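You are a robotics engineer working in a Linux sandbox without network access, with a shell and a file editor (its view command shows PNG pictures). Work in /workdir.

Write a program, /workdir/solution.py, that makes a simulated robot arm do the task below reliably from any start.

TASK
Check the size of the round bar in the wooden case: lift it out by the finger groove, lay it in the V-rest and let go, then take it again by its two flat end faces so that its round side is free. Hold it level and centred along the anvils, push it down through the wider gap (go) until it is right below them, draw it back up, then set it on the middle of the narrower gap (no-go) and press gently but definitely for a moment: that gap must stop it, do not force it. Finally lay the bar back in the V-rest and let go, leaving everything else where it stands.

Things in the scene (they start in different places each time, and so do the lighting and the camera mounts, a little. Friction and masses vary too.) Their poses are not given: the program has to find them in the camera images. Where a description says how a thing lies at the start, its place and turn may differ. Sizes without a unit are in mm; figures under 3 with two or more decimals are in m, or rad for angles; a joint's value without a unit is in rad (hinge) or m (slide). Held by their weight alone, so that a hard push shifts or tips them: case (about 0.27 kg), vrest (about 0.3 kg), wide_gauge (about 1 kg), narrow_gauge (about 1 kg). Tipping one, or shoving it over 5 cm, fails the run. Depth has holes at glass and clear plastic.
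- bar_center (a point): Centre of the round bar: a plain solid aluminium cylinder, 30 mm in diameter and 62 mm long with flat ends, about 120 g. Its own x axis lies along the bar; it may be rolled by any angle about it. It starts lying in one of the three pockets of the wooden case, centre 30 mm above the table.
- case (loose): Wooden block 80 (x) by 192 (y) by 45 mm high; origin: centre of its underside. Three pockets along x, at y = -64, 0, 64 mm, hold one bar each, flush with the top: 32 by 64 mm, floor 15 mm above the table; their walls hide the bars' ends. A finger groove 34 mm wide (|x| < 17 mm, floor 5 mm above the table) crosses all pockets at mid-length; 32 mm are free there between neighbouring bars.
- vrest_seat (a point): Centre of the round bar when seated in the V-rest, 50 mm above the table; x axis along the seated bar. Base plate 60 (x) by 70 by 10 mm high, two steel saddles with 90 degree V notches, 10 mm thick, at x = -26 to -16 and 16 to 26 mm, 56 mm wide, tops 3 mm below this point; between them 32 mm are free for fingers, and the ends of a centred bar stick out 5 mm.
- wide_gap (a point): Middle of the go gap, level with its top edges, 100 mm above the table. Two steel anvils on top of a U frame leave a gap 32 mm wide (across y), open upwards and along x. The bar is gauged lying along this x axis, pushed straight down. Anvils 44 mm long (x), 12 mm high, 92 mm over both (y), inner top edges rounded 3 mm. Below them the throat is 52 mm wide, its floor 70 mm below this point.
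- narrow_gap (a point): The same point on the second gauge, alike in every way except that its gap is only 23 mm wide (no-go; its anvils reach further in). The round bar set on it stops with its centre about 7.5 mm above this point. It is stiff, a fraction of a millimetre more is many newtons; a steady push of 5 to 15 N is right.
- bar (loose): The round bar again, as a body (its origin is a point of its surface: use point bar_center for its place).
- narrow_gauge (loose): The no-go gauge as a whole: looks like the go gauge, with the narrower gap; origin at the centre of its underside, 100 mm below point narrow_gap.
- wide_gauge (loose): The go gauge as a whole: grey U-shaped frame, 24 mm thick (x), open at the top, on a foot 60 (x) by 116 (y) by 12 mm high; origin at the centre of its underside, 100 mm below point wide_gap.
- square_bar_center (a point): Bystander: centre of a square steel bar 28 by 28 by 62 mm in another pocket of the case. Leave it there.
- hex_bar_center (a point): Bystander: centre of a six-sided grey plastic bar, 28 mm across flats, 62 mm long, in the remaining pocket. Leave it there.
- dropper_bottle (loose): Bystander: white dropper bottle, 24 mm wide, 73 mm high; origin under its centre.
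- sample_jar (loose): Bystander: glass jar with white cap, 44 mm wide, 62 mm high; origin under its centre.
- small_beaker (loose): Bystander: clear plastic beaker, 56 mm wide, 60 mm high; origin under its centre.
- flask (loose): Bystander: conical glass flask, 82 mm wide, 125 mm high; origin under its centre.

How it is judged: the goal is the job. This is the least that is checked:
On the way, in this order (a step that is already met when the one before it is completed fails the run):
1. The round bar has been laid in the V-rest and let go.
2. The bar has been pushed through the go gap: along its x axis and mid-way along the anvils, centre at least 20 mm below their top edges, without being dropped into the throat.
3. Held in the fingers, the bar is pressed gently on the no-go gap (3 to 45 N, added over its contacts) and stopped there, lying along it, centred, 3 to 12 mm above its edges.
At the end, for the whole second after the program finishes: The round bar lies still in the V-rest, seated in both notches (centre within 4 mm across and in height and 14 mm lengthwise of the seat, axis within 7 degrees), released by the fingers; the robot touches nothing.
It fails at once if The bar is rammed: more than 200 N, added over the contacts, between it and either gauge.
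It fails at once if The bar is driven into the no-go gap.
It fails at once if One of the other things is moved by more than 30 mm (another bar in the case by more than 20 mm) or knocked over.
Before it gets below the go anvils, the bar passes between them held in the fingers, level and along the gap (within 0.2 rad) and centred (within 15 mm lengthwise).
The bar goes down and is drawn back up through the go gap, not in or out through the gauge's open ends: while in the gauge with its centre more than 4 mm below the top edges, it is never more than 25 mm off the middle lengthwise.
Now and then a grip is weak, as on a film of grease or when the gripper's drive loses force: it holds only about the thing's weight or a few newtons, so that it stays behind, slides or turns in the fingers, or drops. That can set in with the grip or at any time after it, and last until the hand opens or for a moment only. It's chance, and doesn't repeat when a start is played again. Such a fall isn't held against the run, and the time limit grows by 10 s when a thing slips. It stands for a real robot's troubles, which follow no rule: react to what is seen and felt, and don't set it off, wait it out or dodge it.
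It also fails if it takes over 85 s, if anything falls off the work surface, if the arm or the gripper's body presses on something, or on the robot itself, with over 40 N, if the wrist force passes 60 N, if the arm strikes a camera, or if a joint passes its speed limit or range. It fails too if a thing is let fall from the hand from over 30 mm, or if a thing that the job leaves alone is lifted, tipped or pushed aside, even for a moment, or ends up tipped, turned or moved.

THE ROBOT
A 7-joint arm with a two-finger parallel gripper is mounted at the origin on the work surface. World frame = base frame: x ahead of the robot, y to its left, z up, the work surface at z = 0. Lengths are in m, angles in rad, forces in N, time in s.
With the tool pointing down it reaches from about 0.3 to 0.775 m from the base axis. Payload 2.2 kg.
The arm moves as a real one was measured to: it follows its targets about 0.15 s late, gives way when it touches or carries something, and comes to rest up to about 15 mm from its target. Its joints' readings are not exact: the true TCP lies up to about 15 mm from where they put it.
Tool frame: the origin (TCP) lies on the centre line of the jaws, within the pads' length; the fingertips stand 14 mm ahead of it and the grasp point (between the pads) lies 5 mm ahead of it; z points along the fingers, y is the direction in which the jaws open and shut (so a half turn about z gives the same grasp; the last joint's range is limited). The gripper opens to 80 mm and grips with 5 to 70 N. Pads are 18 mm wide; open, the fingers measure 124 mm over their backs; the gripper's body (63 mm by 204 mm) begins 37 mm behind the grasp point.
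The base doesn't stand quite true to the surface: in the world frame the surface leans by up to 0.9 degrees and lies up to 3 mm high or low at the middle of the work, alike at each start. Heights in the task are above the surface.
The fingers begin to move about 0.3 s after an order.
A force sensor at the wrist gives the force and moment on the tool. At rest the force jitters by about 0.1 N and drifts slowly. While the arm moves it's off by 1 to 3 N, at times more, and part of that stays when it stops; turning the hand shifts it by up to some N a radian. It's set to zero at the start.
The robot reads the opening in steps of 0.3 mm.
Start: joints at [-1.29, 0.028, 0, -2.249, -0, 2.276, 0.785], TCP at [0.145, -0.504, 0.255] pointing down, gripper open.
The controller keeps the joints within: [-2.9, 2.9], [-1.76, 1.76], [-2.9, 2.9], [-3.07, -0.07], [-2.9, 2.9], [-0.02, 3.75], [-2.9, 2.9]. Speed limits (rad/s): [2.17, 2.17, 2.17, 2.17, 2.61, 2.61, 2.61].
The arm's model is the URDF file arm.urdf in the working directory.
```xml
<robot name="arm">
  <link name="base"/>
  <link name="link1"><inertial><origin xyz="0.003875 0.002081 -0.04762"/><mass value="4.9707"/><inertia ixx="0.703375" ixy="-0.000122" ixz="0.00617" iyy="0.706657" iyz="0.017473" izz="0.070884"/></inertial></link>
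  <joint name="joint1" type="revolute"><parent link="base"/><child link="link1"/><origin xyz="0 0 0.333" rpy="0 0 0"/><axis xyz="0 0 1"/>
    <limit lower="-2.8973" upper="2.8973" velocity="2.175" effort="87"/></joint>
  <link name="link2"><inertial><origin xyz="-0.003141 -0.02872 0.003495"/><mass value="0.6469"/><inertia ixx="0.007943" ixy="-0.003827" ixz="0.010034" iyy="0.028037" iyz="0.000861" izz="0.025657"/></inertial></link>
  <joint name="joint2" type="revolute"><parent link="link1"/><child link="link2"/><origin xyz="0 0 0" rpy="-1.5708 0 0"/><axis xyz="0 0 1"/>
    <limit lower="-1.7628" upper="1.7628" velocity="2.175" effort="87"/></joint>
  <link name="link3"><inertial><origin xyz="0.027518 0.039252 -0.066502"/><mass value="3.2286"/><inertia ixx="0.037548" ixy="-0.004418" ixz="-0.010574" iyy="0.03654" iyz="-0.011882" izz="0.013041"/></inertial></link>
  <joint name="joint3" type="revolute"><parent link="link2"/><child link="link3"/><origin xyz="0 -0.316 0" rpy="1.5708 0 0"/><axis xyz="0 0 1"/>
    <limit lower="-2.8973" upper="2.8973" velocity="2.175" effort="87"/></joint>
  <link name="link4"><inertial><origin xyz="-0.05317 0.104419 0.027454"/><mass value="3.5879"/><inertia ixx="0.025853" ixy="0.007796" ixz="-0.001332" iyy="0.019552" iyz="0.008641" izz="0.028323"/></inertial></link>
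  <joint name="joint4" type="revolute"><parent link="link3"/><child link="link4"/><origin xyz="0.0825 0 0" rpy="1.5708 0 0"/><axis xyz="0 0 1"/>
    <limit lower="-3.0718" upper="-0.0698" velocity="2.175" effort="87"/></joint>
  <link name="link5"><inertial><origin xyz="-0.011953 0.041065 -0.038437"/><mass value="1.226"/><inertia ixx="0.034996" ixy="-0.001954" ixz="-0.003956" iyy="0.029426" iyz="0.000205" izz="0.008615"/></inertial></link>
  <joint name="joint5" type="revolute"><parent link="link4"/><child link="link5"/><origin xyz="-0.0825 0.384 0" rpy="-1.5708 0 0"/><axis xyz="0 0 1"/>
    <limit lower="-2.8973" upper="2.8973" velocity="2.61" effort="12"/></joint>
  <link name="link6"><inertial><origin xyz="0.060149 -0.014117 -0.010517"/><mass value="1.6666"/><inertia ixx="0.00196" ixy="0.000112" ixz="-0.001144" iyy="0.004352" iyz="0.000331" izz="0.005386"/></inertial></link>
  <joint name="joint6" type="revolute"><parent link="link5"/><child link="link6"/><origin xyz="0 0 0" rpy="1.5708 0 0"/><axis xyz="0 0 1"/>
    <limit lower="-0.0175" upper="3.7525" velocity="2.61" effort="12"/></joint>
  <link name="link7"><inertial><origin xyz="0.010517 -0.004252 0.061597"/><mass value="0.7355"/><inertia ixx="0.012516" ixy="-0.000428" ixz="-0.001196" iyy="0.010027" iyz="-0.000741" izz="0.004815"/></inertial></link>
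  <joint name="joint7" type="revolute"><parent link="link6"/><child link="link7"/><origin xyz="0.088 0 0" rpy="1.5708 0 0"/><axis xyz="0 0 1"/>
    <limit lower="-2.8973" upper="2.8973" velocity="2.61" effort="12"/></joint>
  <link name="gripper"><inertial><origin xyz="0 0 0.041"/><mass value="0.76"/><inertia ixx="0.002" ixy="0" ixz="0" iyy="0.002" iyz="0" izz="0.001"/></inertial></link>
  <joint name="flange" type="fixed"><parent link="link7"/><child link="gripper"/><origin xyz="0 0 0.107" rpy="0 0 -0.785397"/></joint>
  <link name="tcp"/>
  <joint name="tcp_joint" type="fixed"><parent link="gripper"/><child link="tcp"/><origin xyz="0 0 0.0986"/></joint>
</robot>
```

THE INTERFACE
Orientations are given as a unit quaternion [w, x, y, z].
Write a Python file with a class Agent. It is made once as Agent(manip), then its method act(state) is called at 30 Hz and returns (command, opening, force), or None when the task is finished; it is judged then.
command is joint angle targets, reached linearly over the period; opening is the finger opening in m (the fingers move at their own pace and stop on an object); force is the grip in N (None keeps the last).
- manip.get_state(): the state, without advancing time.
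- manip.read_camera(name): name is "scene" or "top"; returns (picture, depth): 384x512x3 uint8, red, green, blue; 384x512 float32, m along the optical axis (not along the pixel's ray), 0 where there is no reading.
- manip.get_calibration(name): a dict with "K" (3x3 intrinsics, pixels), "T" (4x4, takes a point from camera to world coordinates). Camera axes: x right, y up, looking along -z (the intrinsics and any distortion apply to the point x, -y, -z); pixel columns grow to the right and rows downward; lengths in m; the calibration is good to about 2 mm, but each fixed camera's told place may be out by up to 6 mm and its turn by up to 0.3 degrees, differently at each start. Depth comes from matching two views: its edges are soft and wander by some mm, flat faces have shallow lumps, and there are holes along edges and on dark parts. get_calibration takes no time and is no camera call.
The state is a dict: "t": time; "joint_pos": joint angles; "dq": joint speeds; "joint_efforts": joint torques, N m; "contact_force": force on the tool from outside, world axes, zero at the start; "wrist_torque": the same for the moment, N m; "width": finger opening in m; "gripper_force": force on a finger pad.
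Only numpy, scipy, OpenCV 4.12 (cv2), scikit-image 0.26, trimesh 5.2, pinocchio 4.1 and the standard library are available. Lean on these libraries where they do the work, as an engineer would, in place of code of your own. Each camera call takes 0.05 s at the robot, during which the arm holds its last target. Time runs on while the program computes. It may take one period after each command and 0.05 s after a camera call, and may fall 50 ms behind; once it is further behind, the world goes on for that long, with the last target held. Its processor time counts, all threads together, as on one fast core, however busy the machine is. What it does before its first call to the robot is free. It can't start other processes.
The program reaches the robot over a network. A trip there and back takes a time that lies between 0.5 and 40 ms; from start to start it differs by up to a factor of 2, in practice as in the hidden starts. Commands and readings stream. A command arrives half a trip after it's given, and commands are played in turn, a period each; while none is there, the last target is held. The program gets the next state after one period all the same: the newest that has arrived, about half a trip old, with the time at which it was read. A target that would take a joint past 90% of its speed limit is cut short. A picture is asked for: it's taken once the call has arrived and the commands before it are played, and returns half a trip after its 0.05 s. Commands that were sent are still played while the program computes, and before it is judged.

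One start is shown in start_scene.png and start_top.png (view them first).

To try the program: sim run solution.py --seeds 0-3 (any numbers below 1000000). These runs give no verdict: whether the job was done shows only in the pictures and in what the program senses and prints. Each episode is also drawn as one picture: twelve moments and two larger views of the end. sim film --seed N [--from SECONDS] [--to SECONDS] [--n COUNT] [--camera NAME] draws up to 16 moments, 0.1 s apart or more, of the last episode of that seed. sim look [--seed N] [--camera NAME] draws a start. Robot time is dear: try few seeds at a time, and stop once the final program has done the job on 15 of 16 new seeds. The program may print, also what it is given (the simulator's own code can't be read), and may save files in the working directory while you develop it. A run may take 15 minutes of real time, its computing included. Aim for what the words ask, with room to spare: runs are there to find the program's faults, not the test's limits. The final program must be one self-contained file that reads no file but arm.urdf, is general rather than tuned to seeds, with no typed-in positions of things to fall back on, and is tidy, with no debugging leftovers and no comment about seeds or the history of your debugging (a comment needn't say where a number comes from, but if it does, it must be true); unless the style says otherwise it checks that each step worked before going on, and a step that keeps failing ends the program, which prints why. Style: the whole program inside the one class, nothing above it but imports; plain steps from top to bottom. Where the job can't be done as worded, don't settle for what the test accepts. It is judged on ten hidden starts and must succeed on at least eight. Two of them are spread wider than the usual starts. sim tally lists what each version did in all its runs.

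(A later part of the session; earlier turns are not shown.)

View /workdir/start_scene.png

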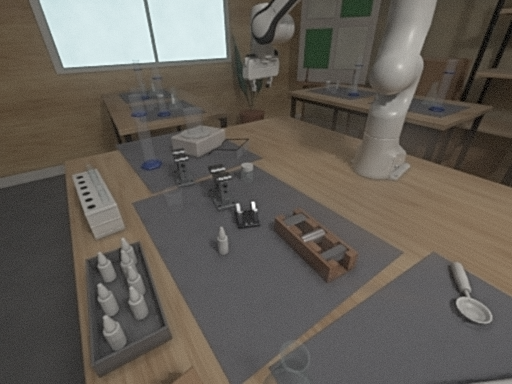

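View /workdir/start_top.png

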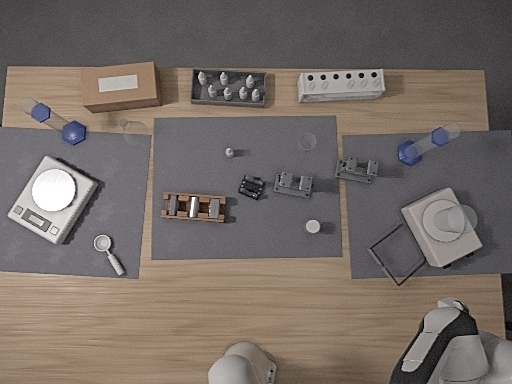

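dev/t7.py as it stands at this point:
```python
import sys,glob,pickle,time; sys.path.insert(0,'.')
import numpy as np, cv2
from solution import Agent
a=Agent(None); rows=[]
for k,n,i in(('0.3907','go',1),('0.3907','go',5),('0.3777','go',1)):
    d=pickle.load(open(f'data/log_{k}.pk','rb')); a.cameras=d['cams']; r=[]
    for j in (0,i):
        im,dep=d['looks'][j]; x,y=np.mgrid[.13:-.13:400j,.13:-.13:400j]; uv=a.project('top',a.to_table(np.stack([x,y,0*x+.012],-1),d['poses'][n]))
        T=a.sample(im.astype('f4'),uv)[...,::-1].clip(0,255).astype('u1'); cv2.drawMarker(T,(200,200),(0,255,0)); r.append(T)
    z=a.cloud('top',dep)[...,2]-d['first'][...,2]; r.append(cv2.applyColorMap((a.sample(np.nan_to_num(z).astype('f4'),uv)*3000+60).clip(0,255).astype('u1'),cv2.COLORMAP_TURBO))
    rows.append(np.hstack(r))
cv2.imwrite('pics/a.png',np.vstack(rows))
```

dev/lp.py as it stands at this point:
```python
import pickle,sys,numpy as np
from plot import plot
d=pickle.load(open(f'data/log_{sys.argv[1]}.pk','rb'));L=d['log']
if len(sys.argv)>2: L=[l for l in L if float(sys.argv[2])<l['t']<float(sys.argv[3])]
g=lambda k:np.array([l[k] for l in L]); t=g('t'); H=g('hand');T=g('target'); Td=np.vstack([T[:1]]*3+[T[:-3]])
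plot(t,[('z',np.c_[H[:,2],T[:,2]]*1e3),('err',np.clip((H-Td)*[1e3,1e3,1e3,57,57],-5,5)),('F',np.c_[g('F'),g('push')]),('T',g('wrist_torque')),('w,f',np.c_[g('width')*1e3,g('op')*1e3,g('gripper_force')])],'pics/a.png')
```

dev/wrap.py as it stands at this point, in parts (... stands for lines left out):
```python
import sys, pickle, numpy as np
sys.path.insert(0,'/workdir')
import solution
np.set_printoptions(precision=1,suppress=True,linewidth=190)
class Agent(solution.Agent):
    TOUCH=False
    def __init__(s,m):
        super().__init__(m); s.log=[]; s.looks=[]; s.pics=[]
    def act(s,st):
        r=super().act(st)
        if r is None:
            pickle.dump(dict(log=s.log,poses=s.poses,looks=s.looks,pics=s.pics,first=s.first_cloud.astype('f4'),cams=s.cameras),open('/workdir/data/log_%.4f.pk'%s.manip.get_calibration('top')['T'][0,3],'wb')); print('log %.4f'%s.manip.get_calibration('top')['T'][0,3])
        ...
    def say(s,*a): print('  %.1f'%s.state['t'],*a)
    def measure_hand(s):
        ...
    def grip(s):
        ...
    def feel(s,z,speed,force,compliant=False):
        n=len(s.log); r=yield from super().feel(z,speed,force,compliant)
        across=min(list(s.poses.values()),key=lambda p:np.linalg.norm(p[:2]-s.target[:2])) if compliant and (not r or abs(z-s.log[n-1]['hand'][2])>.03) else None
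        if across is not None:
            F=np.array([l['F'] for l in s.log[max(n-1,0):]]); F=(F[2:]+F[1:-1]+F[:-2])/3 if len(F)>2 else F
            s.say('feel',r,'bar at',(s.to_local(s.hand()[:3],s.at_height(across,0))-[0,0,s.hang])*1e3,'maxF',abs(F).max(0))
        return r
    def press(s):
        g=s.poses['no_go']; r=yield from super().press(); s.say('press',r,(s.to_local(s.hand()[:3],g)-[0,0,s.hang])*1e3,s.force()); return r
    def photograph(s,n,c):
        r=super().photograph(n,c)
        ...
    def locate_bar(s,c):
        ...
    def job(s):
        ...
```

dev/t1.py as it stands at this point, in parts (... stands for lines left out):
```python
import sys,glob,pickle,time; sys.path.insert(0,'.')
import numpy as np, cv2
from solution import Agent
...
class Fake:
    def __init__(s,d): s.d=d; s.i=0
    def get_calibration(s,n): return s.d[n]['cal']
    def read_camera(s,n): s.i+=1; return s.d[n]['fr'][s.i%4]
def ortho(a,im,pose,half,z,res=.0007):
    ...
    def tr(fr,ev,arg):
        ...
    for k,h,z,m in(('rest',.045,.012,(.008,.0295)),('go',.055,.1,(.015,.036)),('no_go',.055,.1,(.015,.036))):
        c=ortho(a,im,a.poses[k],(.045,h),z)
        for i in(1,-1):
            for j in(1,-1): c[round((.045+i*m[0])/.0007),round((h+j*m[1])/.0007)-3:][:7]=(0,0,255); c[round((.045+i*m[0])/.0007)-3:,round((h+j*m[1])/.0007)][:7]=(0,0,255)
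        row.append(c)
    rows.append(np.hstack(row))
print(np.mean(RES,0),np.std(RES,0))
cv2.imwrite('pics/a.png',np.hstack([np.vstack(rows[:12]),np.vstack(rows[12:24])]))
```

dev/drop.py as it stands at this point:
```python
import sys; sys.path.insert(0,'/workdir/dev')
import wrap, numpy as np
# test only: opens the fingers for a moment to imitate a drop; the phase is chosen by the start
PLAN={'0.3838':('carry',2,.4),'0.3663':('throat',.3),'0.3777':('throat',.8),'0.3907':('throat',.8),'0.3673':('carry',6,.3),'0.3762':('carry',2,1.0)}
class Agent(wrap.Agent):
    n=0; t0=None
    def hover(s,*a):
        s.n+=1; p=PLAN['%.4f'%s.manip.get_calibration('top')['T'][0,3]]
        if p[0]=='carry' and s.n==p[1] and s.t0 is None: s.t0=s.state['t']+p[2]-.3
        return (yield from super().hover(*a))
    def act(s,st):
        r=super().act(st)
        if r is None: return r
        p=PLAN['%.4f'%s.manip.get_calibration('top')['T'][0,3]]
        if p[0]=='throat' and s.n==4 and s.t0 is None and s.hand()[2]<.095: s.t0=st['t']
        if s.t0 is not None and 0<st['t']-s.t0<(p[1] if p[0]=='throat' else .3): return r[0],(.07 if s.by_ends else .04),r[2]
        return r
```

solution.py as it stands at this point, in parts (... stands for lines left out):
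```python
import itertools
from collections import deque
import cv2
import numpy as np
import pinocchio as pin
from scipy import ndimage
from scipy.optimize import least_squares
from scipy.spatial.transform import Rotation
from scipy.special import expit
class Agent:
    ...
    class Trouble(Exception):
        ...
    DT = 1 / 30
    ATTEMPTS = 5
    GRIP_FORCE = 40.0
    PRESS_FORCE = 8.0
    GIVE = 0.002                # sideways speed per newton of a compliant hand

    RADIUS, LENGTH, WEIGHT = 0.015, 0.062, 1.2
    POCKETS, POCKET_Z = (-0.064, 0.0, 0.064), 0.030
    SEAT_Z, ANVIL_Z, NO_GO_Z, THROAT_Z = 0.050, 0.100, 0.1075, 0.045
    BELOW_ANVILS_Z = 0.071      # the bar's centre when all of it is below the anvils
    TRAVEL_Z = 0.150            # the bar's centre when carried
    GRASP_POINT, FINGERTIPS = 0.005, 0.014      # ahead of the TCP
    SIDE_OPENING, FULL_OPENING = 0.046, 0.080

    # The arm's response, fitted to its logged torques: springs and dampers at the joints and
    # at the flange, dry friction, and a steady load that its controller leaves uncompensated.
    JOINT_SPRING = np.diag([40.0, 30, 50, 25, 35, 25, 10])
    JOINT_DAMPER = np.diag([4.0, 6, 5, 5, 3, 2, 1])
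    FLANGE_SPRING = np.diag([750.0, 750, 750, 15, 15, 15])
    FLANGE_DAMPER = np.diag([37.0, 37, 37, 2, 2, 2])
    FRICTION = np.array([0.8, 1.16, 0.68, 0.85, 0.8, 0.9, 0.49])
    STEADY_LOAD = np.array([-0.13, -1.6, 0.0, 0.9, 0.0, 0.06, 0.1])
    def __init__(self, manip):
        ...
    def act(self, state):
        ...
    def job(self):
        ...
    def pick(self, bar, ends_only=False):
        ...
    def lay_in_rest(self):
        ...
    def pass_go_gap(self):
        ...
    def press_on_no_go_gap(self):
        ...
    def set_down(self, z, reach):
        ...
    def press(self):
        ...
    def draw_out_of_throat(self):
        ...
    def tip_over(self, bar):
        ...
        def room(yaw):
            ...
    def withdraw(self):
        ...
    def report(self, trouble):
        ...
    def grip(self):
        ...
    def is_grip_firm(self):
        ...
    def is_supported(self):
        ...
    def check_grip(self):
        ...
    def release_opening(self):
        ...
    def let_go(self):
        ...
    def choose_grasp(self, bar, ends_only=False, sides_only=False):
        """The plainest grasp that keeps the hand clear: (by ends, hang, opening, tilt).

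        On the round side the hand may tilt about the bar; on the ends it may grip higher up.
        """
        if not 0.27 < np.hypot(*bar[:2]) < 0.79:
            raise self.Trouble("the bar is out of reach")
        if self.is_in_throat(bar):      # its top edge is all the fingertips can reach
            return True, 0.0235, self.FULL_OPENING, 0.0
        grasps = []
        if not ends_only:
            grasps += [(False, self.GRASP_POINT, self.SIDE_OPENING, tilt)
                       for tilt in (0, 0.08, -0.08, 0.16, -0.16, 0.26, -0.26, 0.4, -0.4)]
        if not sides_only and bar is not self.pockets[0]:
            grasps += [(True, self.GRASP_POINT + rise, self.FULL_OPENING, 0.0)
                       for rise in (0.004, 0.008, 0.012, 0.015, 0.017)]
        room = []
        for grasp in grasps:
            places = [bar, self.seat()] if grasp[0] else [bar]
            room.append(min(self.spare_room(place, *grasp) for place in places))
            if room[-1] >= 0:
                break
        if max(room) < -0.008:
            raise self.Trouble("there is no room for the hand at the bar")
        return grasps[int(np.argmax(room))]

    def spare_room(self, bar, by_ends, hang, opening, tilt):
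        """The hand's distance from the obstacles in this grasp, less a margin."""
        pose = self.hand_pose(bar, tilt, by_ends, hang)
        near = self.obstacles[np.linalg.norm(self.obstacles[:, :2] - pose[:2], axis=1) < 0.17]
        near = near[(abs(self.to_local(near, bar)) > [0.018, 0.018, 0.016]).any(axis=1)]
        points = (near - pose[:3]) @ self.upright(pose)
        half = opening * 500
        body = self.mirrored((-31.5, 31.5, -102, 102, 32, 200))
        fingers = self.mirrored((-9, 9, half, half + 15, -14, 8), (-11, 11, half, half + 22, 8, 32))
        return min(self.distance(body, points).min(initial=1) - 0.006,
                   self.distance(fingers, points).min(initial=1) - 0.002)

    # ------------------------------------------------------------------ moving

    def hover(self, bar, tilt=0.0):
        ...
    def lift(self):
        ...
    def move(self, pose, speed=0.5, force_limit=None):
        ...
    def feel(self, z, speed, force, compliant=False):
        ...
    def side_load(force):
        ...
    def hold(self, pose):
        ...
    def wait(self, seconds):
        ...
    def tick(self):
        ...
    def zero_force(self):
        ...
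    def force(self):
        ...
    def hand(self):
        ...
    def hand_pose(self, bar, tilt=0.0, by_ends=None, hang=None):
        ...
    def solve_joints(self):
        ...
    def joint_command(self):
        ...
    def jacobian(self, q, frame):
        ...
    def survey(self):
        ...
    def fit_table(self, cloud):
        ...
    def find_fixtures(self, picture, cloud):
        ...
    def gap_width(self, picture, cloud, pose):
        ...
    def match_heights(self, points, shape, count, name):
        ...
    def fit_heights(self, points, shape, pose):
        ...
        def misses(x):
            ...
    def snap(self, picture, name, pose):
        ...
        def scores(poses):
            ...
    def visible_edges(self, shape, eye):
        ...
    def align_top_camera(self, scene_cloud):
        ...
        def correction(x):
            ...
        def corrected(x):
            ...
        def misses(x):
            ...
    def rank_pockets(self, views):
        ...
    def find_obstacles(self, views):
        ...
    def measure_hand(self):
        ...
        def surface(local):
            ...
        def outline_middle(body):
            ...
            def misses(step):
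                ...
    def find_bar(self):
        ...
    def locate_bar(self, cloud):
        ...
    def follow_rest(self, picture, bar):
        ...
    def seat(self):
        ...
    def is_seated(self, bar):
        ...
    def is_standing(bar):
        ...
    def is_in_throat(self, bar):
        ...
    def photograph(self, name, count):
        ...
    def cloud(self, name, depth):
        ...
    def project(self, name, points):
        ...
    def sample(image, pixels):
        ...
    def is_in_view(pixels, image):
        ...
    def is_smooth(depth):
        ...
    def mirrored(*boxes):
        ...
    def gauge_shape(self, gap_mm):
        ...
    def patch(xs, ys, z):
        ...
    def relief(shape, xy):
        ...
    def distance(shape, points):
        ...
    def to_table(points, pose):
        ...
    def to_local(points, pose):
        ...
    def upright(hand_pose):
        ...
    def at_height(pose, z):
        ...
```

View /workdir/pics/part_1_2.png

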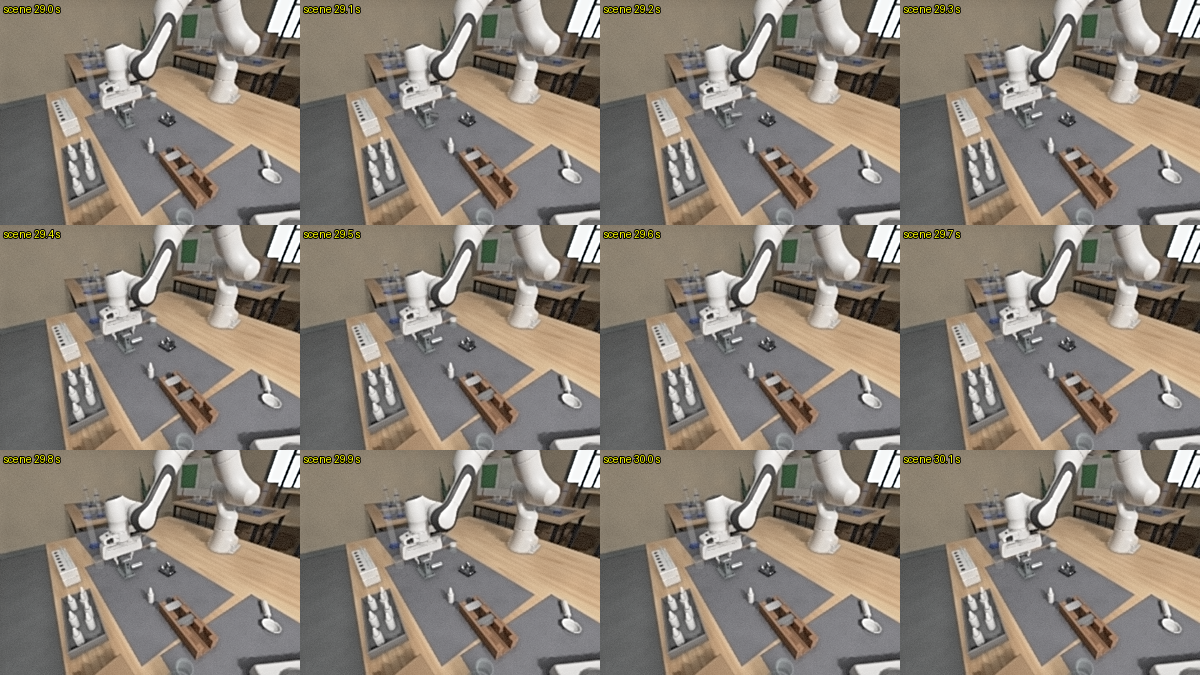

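```bash
cd /workdir; python - <<'E'
s=open('solution.py').read()
def rep(a,b):
    global s
    assert s.count(a)==1,a
    s=s.replace(a,b)
def between(a,b,new):
    global s
    i=s.index(a); j=s.index(b,i); s=s[:i]+new+s[j:]
between('    def spare_room','        half = opening * 500','''    def spare_room(self, bar, by_ends, hang, opening, tilt):
        """The hand's least distance from obstacles on its way down to this grasp, less a margin."""
        pose = self.hand_pose(bar, tilt, by_ends, hang)
        near = self.obstacles[np.linalg.norm(self.obstacles[:, :2] - pose[:2], axis=1) < 0.14]
        near = near[(abs(self.to_local(near, bar)) > [0.018, 0.018, 0.016]).any(axis=1)]
        swept = np.vstack([near - [0, 0, height] for height in np.arange(0, 0.1, 0.012)])
        steps = np.arange(-0.12, 0.12, 0.005)
        table = self.patch(pose[0] + steps, pose[1] + steps, 0).reshape(-1, 3)
        points = (np.vstack([swept[swept[:, 2] > 0], table]) - pose[:3]) @ self.upright(pose)
''')
rep('.min(initial=1) - 0.006','.min() - 0.006');rep('.min(initial=1) - 0.002','.min() - 0.002')
rep('if max(room) < -0.008:','if max(room) < -0.004:')
open('solution.py','w').write(s)
w=open('dev/wrap.py').read()
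w=w.replace("    def press(s):","""    def wait(s,t):
        yield from super().wait(t)
        if s.PICS and t==.4 and s.held_width and abs(s.target[2]+s.shift[2]-s.hang-.071)<.003 and np.linalg.norm(s.target[:2]-s.poses['go'][:2])<.03: s.pics.append((s.hand(),'go',s.photograph('scene',3)[0].astype('u1'),s.hang))
    def press(s):""").replace("r=yield from super().press();","r=yield from super().press()\n        if s.PICS: s.pics.append((s.hand(),'no_go',s.photograph('scene',3)[0].astype('u1'),s.hang))\n       ").replace("TOUCH=False","TOUCH=False; PICS=True")
open('dev/wrap.py','w').write(w)
E
python dev/t1.py | cut -c1-80; rm data/log_*; sim run dev/wrap.py --seeds 10-13 | grep -v shift
cat > dev/t8.py <<'E'
import sys,glob,pickle,time; sys.path.insert(0,'.')
import numpy as np, cv2
from solution import Agent
a=Agent(None); rows=[]
for fn in sorted(glob.glob('data/log_*'))[:4]:
    d=pickle.load(open(fn,'rb')); a.cameras=d['cams']; r=[]
    for h,n,im,hang in d['pics'][:2]:
        g=d['poses'][n]; c=np.round(a.project('scene',g[:3]+[0,0,.09])); Z=9
        I=cv2.resize(cv2.getRectSubPix(im[...,::-1].copy(),(81,45),tuple(c)),None,fx=Z,fy=Z,interpolation=cv2.INTER_CUBIC)
        def L(P,pose,col): cv2.polylines(I,[((a.project('scene',a.to_table(np.array(P),pose))-c+[40.5,22.5])*Z-.5).round().astype(np.int32)],False,col,1)
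        L([[.0176,-.096,.085],[.0176,-.101,.033],[.0176,.101,.033],[.0176,.096,.085]],h[:4],(0,0,255))
        for s in(1,-1):
            t=np.linspace(0,6.3,30); L(np.c_[0*t+s*.031,.015*np.cos(t),h[2]-hang+.015*np.sin(t)],g,(255,0,0))
        L([[.022,.046,.1],[.022,.046,.088],[-.022,.046,.088],[-.022,.046,.1],[.022,.046,.1]],g,(0,255,255))
        r.append(I)
    rows.append(np.hstack(r))
cv2.imwrite('pics/a.png',np.vstack(rows))
E
python dev/t8.py
```

View /workdir/pics/a.png

```text
.37085 2.1 [33.6 24.4] [1.9 2.4 6.7] 0 0 0.022 [ 3.   5.  -2.  16.7] [-0.3  0.7 
.37319 2.0 [32.7 26.1] [3.  4.2 7. ] 0 0 0.009 [ 3.   5.  12.9  6. ] [ 0.5  0.9 
.37366 2.0 [33.6 25.5] [2.9 7.9 3.8] 0 0 0.022 [ 3.   5.  -2.  16.7] [ 0.6  0.8 
.37379 2.0 [34.8 24.4] [3.3 2.4 7.8] 0 0 0.009 [ 3.   5.  12.9  6. ] [ 0.4  0.1 
.37717 2.0 [34.2 24. ] [3.7 7.2 2.9] 0 0 0.009 [ 3.   5.  12.9  6. ] [-0.   0.6 
.37718 2.0 [32.2 25.5] [1.5 4.1 6.5] 0 0 0.009 [ 3.   5.  12.9  6. ] [ 0.5  0.4 
.38588 2.0 [34.2 23.9] [3.6 7.2 3.1] 0 0 0.009 [ 3.   5.  12.9  6. ] [ 0.   0.4 
.38691 2.0 [34.  24.8] [3.5 5.1 1.3] 0 -0.26 0.009 [ 3.   5.  12.9  6. ] [-0.1  
.38830 2.0 [32.  24.2] [1.6 3.7 7.3] 0 0 0.009 [ 3.   2.3 12.9  6. ] [ 0.3 -0.3 
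.38896 2.0 [32.6 25.4] [4.  7.3 1.7] 0 0 0.009 [ 3.   5.  12.9  6. ] [-0.1 -0.2 
.39743 2.0 [35.3 24.4] [2.4 1.8 7. ] 0 0 0.009 [ 3.   5.  12.9  6. ] [-0.3  1.  
.39814 2.0 [33.4 25.4] [3.8 7.2 1.6] 0 0 0.022 [ 3.   5.  -2.  16.7] [ 0.3  0.1 
.39862 2.0 [33.  25.7] [7.4 4.7 2.1] -0.16 0 0.009 [-0.7  5.  12.9  6. ] [ 0.2  
.39984 2.0 [32.8 24.2] [3.1 7.3 1.8] 0 0 0.022 [ 3.   5.  -2.  16.7] [ 0.3  0.8 
.40053 2.0 [33.8 25.5] [1.7 6.7 2.7] 0 0 0.022 [ 3.   5.  -2.  16.7] [-0.  -0.1 
.40276 2.0 [34.8 26.4] [4.4 2.4 8. ] 0 0 0.022 [ 3.   5.  -2.  16.7] [ 0.   0.2 
.40303 2.0 [33.9 24.8] [1.9 3.5 6.7] 0 0 0.022 [ 3.   5.  -2.  16.7] [ 0.1 -0.4 
.40431 2.0 [33.4 25.7] [1.9 3.9 7.2] 0 0 0.009 [ 3.   5.  12.9  6. ] [ 0.   1.  
38.345 2.0 [35.9 25.8] [2.5 1.5 5.3] 0 0 0.009 [3.  5.  7.1 6. ] [ 0.2 -0.2 -0.2
38.557 2.0 [33.8 26.2] [7.2 2.5 4.2] 0 0 0.009 [ 3.   5.  12.9  6. ] [ 0.1  0.2 
38.658 2.0 [35.9 23.6] [1.5 3.5 7.4] 0 0 0.009 [ 3.   5.  12.9  6. ] [ 0.2  0.4 
38.692 1.9 [34.8 24.2] [2.1 7.  3.5] 0 0 0.009 [ 3.   5.  12.9  6. ] [ 0.2  0.2 
44.232 2.0 [33.1 24.6] [3.5 7.2 1.9] 0 0 0.009 [ 3.   1.8 12.9  6. ] [ 0.1  0.2 
44.377 2.0 [35.2 24.5] [5.9 2.7 1.6] 0 0 0.022 [ 3.   5.  -2.  16.7] [ 0.2 -0.4 
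[ 0.1  0.3  0.4 -1.7 -0.2  0.2 -0.3  0. ] [0.2 0.4 0.5 0.9 0.5 0.3 0.5 0.4]
seed 10: ran (49.58 s, 0.95 s of it while the program computed)
  peaks (forces smoothed over 0.04 s; joint_speed as a share of its limit): {'wrist_N': 6.75, 'joint_speed': 0.63}
  printed:
      8.2 grip True False hang 0.005 tilt 0.00 w 29.2 f 40.0 [ 0.1  0.2 -0.1]
      15.9 feel False bar at [ 0.7  0.1 50.8] maxF [1.6 0.9 3.9]
      21.8 grip True True hang 0.022 tilt 0.00 w 61.5 f 40.0 [-0.1 -0.1 -0. ]
      28.7 feel True bar at [ 0.1 -0.4 72.6] maxF [0.4 0.5 0.5]
      31.2 feel True bar at [ -0.2   0.2 115. ] maxF [0.5 0.5 0.6]
      37.3 feel False bar at [  0.7  -1.6 106.5] maxF [0.7 1.7 2.4]
      39.0 press True [  0.6  -1.6 106.1] [-0.4 -0.3  7.9]
      45.0 feel False bar at [ 0.6  0.5 48.9] maxF [0.5 0.7 3.1]
      48.1 bar (array([546.7,  -3.5,  49.8, 153.7]), 'vs seat', array([ 0.6,  1.3, -0.2]), np.float64(171.0))
    Done: the bar passes the go gap and is stopped by the no-go gap.
    log 0.4030
seed 11: ran (48.42 s, 0.92 s of it while the program computed)
  peaks (forces smoothed over 0.04 s; joint_speed as a share of its limit): {'wrist_N': 6.45, 'joint_speed': 0.64}
  printed:
      8.2 grip True False hang 0.005 tilt 0.00 w 29.2 f 40.0 [-0.   0.1  0.3]
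      15.0 feel False bar at [ 0.8 -0.5 49.8] maxF [0.8 0.4 3.1]
      21.2 grip True True hang 0.009 tilt 0.00 w 61.8 f 39.8 [ 0.4 -0.7 -0.4]
      28.7 feel True bar at [-0.1 -1.  72.4] maxF [0.3 1.8 0.5]
      31.2 feel True bar at [  0.1  -0.9 114.5] maxF [0.4 0.5 0.7]
      37.0 feel False bar at [  0.3  -1.  107.3] maxF [0.3 1.7 2.3]
      38.8 press True [  0.2  -1.1 107. ] [-0.3  0.3  7.9]
      44.1 feel False bar at [ 0.7 -0.2 49.3] maxF [0.8 0.7 2.8]
      46.9 bar (array([ 415.9,  -50.6,   49.1, -175.2]), 'vs seat', array([-4.9,  0.6, -0.9]), np.float64(4.0))
    Done: the bar passes the go gap and is stopped by the no-go gap.
    log 0.3732
seed 12: ran (48.26 s, 0.95 s of it while the program computed)
  peaks (forces smoothed over 0.04 s; joint_speed as a share of its limit): {'wrist_N': 6.66, 'joint_speed': 0.65}
  printed:
      7.9 grip True False hang 0.005 tilt 0.00 w 29.2 f 40.0 [ 0.1 -0.  -0.3]
      15.0 feel False bar at [ 0.7 -0.9 48.6] maxF [0.5 1.4 2.9]
      21.2 grip True True hang 0.009 tilt 0.00 w 61.8 f 40.0 [ 0.2 -0.1 -0.5]
      28.5 feel True bar at [-0.2 -0.2 72.4] maxF [0.8 0.5 0.6]
      31.0 feel True bar at [  0.2   0.1 114. ] maxF [0.7 0.7 0.8]
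      35.8 feel False bar at [  0.2  -1.  109.1] maxF [0.5 1.6 2.5]
      37.5 press True [  0.1  -1.  108.8] [-0.4 -0.1  8. ]
      43.9 feel False bar at [ 0.3  0.4 50.4] maxF [1.7 1.1 4.2]
      46.8 bar (array([ 478.3,  -25.3,   51.1, -159.9]), 'vs seat', array([-4.4, -0. ,  1.1]), np.float64(1.0))
    Done: the bar passes the go gap and is stopped by the no-go gap.
    log 0.3859
seed 13: ran (48.01 s, 0.97 s of it while the program computed)
  peaks (forces smoothed over 0.04 s; joint_speed as a share of its limit): {'wrist_N': 6.76, 'joint_speed': 0.64}
  printed:
      8.2 grip True False hang 0.005 tilt 0.00 w 29.2 f 40.0 [-0.1  0.  -0.2]
      14.9 feel False bar at [ 0.4 -0.7 50.6] maxF [0.6 0.9 2.7]
      20.8 grip True True hang 0.022 tilt 0.00 w 61.5 f 40.0 [ 0.4 -0.2 -0.2]
      28.0 feel True bar at [-0.3 -0.1 72.5] maxF [0.5 0.5 0.5]
      30.5 feel True bar at [  0.2   0.5 115.2] maxF [0.4 0.6 0.7]
      36.1 feel False bar at [  0.5   0.3 106.1] maxF [0.4 1.1 2.5]
      38.0 press True [  0.4   0.3 105.7] [0.  0.  7.8]
      43.5 feel False bar at [ 0.2 -0.  48.9] maxF [0.8 0.8 2.6]
      46.5 bar (array([ 557.2, -104.7,   49.2, -166.7]), 'vs seat', array([-3.7,  3.7, -0.8]), np.float64(179.0))
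    Done: the bar passes the go gap and is stopped by the no-go gap.
    log 0.4005
seed 10 drawn, picture: /workdir/pics/film_47_10.png
seed 11 drawn, picture: /workdir/pics/film_47_11.png
seed 12 drawn, picture: /workdir/pics/film_47_12.png
seed 13 drawn, picture: /workdir/pics/film_47_13.png
4 run
```

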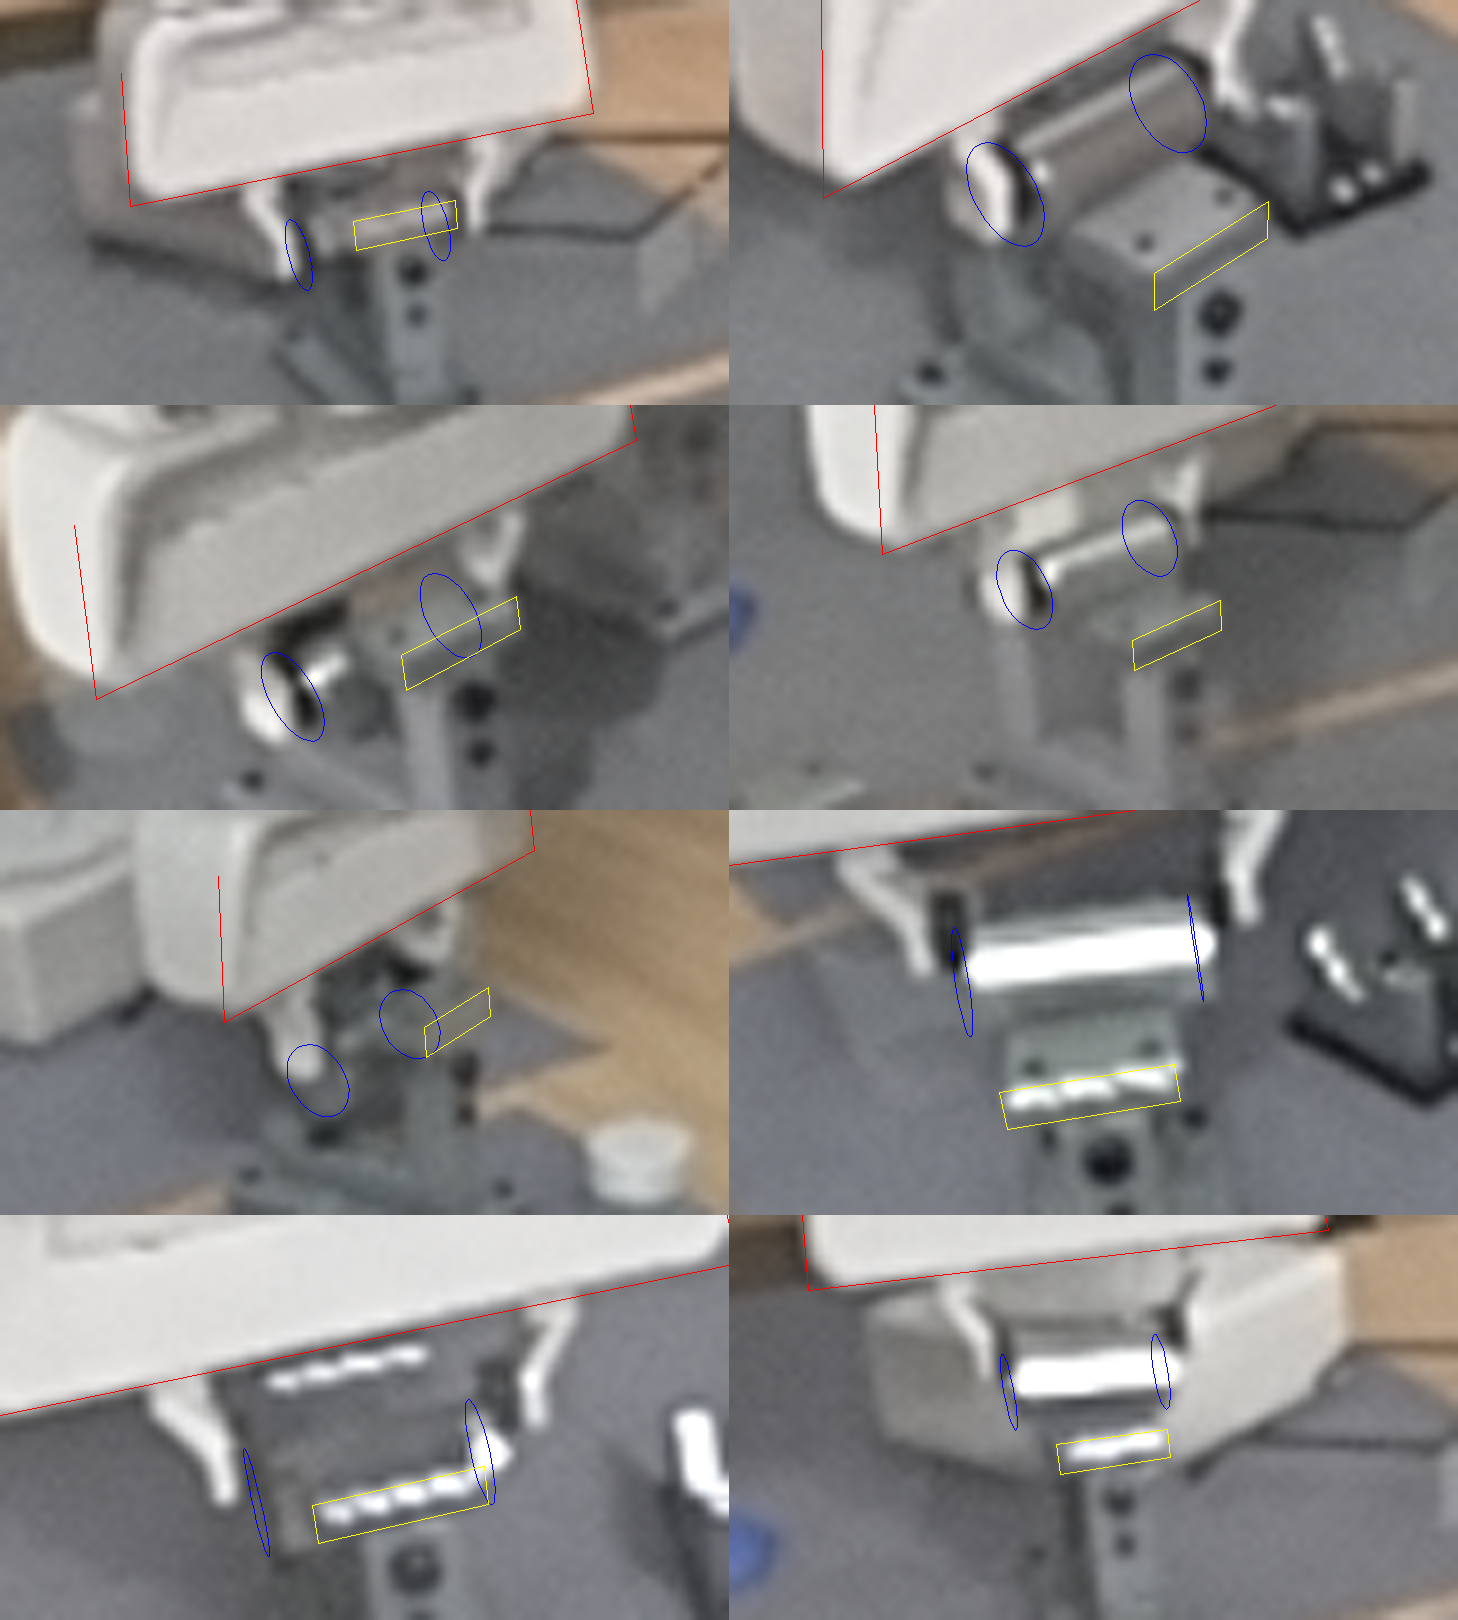

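```bash
cd /workdir; sed -i 's/BELOW_ANVILS_Z = 0.071 /BELOW_ANVILS_Z = 0.069 /' solution.py; sed -i 's/PICS=True/PICS=False/' dev/wrap.py
cat > dev/stage.py <<'E'
import sys; sys.path.insert(0,'/workdir/dev')
import wrap, numpy as np
from scipy.spatial.transform import Rotation
# test only: leaves the bar in the throat, or standing on its end, once
class Agent(wrap.Agent):
    staged=False; pitch=0.
    def upright(s,p): return Rotation.from_euler('ZXY',[p[3],p[4],s.pitch]).as_matrix()
    def key(s): return '%.4f'%s.manip.get_calibration('top')['T'][0,3]
    def pass_go_gap(s):
        if s.key()=='0.4005' and not s.staged:
            s.staged=True
            b=yield from s.hover(s.at_height(s.poses['go'],.048)); yield from s.move(s.at_height(b,.14),speed=.1); yield from s.zero_force()
            yield from s.feel(b[2],.025,4,compliant=True); yield from s.wait(.2); yield from s.let_go(); raise s.Trouble('staged')
        yield from super().pass_go_gap()
    def lay_in_rest(s):
        if s.key()!='0.4005' and not s.staged:
            s.staged=True; c=np.array([(x,y) for x in np.arange(.55,.62,.02) for y in np.arange(0,.3,.02)])
            line=c[:,None]+np.outer(np.arange(0,-.3,-.03),[1,0]); d=np.linalg.norm(line[:,:,None]-s.obstacles[::7,:2],axis=-1).min((1,2)); p=c[d.argmax()]; print(p,d.max())
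            p=np.array(s.PLACE) if hasattr(s,'PLACE') else p
            yield from s.move(np.r_[p,.2,0,0])
            for u in np.linspace(0,1,70): s.pitch=-1.25*u*u*(3-2*u); yield
            z=s.shift[2]; yield from s.move(np.r_[p,.05,0,0],speed=.2); yield from s.zero_force(); yield from s.feel(.02,.015,3); yield from s.let_go(); yield from s.wait(.5)
            yield from s.move(s.target+s.shift+[-.04,0,.015,0,0]); yield from s.move(np.r_[p,.2,0,0])
            for u in np.linspace(1,0,70): s.pitch=-1.25*u*u*(3-2*u); yield
            raise s.Trouble('staged')
        yield from super().lay_in_rest()
E
sim run dev/stage.py --seeds 13 | grep -v shift;  sim run dev/stage.py --seeds 3 | grep -v shift
```

```text
seed 13: ran (45.48 s, 0.91 s of it while the program computed)
  peaks (forces smoothed over 0.04 s; joint_speed as a share of its limit): {'wrist_N': 6.81, 'joint_speed': 0.64}
  printed:
      8.1 grip True False hang 0.005 tilt 0.00 w 29.2 f 40.0 [-0.1 -0.  -0.3]
      14.9 feel False bar at [ 0.5 -0.7 50.2] maxF [0.6 0.8 2.5]
      20.8 grip True True hang 0.022 tilt 0.00 w 61.5 f 40.0 [ 0.3 -0.2 -0.1]
      27.8 feel True bar at [-0.2 -0.2 50.5] maxF [0.5 0.6 0.6]
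    28.6 s: staged.
      30.8 bar (array([ 427.1, -255.3,   51.2, -156.1]), 'vs seat', array([-167.2, -109.9,    1.2]), np.float64(9.0))
      31.2 bar (array([ 426.1, -256.2,   50.5, -159.5]), 'vs seat', array([-168.4, -110.5,    0.5]), np.float64(6.0))
      36.8 grip False True hang 0.024 tilt -0.00 w 78.0 f 0.0 [ 0.2  0.  -0.2]
    36.8 s: the fingers did not close on the round bar.
      38.9 bar (array([ 397.7, -267.1,   38.1, -157.9]), 'vs seat', array([-198.4, -117.8,  -11.9]), np.float64(8.0))
      39.4 bar (array([ 395.5, -268.5,   34.9, -160.8]), 'vs seat', array([-200.8, -118.6,  -15.1]), np.float64(5.0))
      39.9 bar (array([ 394.6, -268.4,   35.8, -154.4]), 'vs seat', array([-201.8, -118.3,  -14.2]), np.float64(11.0))
    39.9 s: there is no room for the hand at the bar.
      41.2 bar (array([ 397.6, -267.4,   36.7, -154.8]), 'vs seat', array([-198.6, -118. ,  -13.3]), np.float64(11.0))
      41.7 bar (array([ 396.7, -268.4,   36.9, -159.2]), 'vs seat', array([-199.7, -118.8,  -13.1]), np.float64(7.0))
    41.7 s: there is no room for the hand at the bar.
      42.9 bar (array([ 396.5, -268.7,   35.3, -160.7]), 'vs seat', array([-199.9, -119.1,  -14.7]), np.float64(5.0))
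      43.4 bar (array([ 396.5, -267.2,   36.5, -159.6]), 'vs seat', array([-199.6, -117.6,  -13.5]), np.float64(6.0))
    43.4 s: there is no room for the hand at the bar.
    Stopped: the job went wrong 5 times.
    log 0.4005
seed 13 drawn, picture: /workdir/pics/film_48_13.png
1 run
seed 3: ran (33.03 s, 0.98 s of it while the program computed)
  peaks (forces smoothed over 0.04 s; joint_speed as a share of its limit): {'wrist_N': 17.59, 'joint_speed': 0.92}
  printed:
      7.5 grip True False hang 0.005 tilt 0.00 w 29.2 f 40.0 [-0.1 -0.1 -0.9]
    [0.6 0. ] 0.10142656190074353
    22.5 s: staged.
      24.6 bar (array([ 679.4, -433.7,   15. , -161.5]), 'vs seat', array([ 108.6, -356.7,  -35. ]), np.float64(9.0))
      25.1 bar (array([ 679.2, -434.4,   15. , -166.2]), 'vs seat', array([ 108.2, -357.4,  -35. ]), np.float64(5.0))
    25.1 s: the bar is out of reach.
      26.6 bar (array([ 678.2, -435.3,   15. , -161.7]), 'vs seat', array([ 128.8, -350.3,  -35. ]), np.float64(12.0))
      27.1 bar (array([ 680.2, -434.2,   15. , -165.2]), 'vs seat', array([ 130.9, -349.4,  -35. ]), np.float64(9.0))
    27.1 s: the bar is out of reach.
      28.5 bar (array([ 678.4, -434.3,   15. , -162.1]), 'vs seat', array([ 129.1, -349.3,  -35. ]), np.float64(12.0))
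      29.0 bar (array([ 678.1, -434.4,   15. , -157.8]), 'vs seat', array([ 128.7, -349.4,  -35. ]), np.float64(16.0))
    29.0 s: the bar is out of reach.
      30.4 bar (array([ 679.1, -434.6,   15. , -160.3]), 'vs seat', array([  99.1, -350.2,  -35. ]), np.float64(9.0))
      30.9 bar (array([ 678.6, -434.4,   15. , -159.5]), 'vs seat', array([  98.6, -350. ,  -35. ]), np.float64(10.0))
    30.9 s: the bar is out of reach.
    Stopped: the job went wrong 5 times.
    log 0.3907
seed 3 drawn, picture: /workdir/pics/film_49_3.png
1 run
```

View /workdir/pics/film_49_3.png

```bash
cd /workdir; sed -i "s/for k,n,i in(.*/for k,n,i in(('0.4005','go',1),('0.4005','go',3),('0.3907','rest',1)):/; s/0\*x+.012/0*x+.055/" dev/t7.py; python dev/t7.py; cp pics/a.png pics/b.png; python dev/lp.py 0.4005 32 38
```

View /workdir/pics/b.png

View /workdir/pics/a.png

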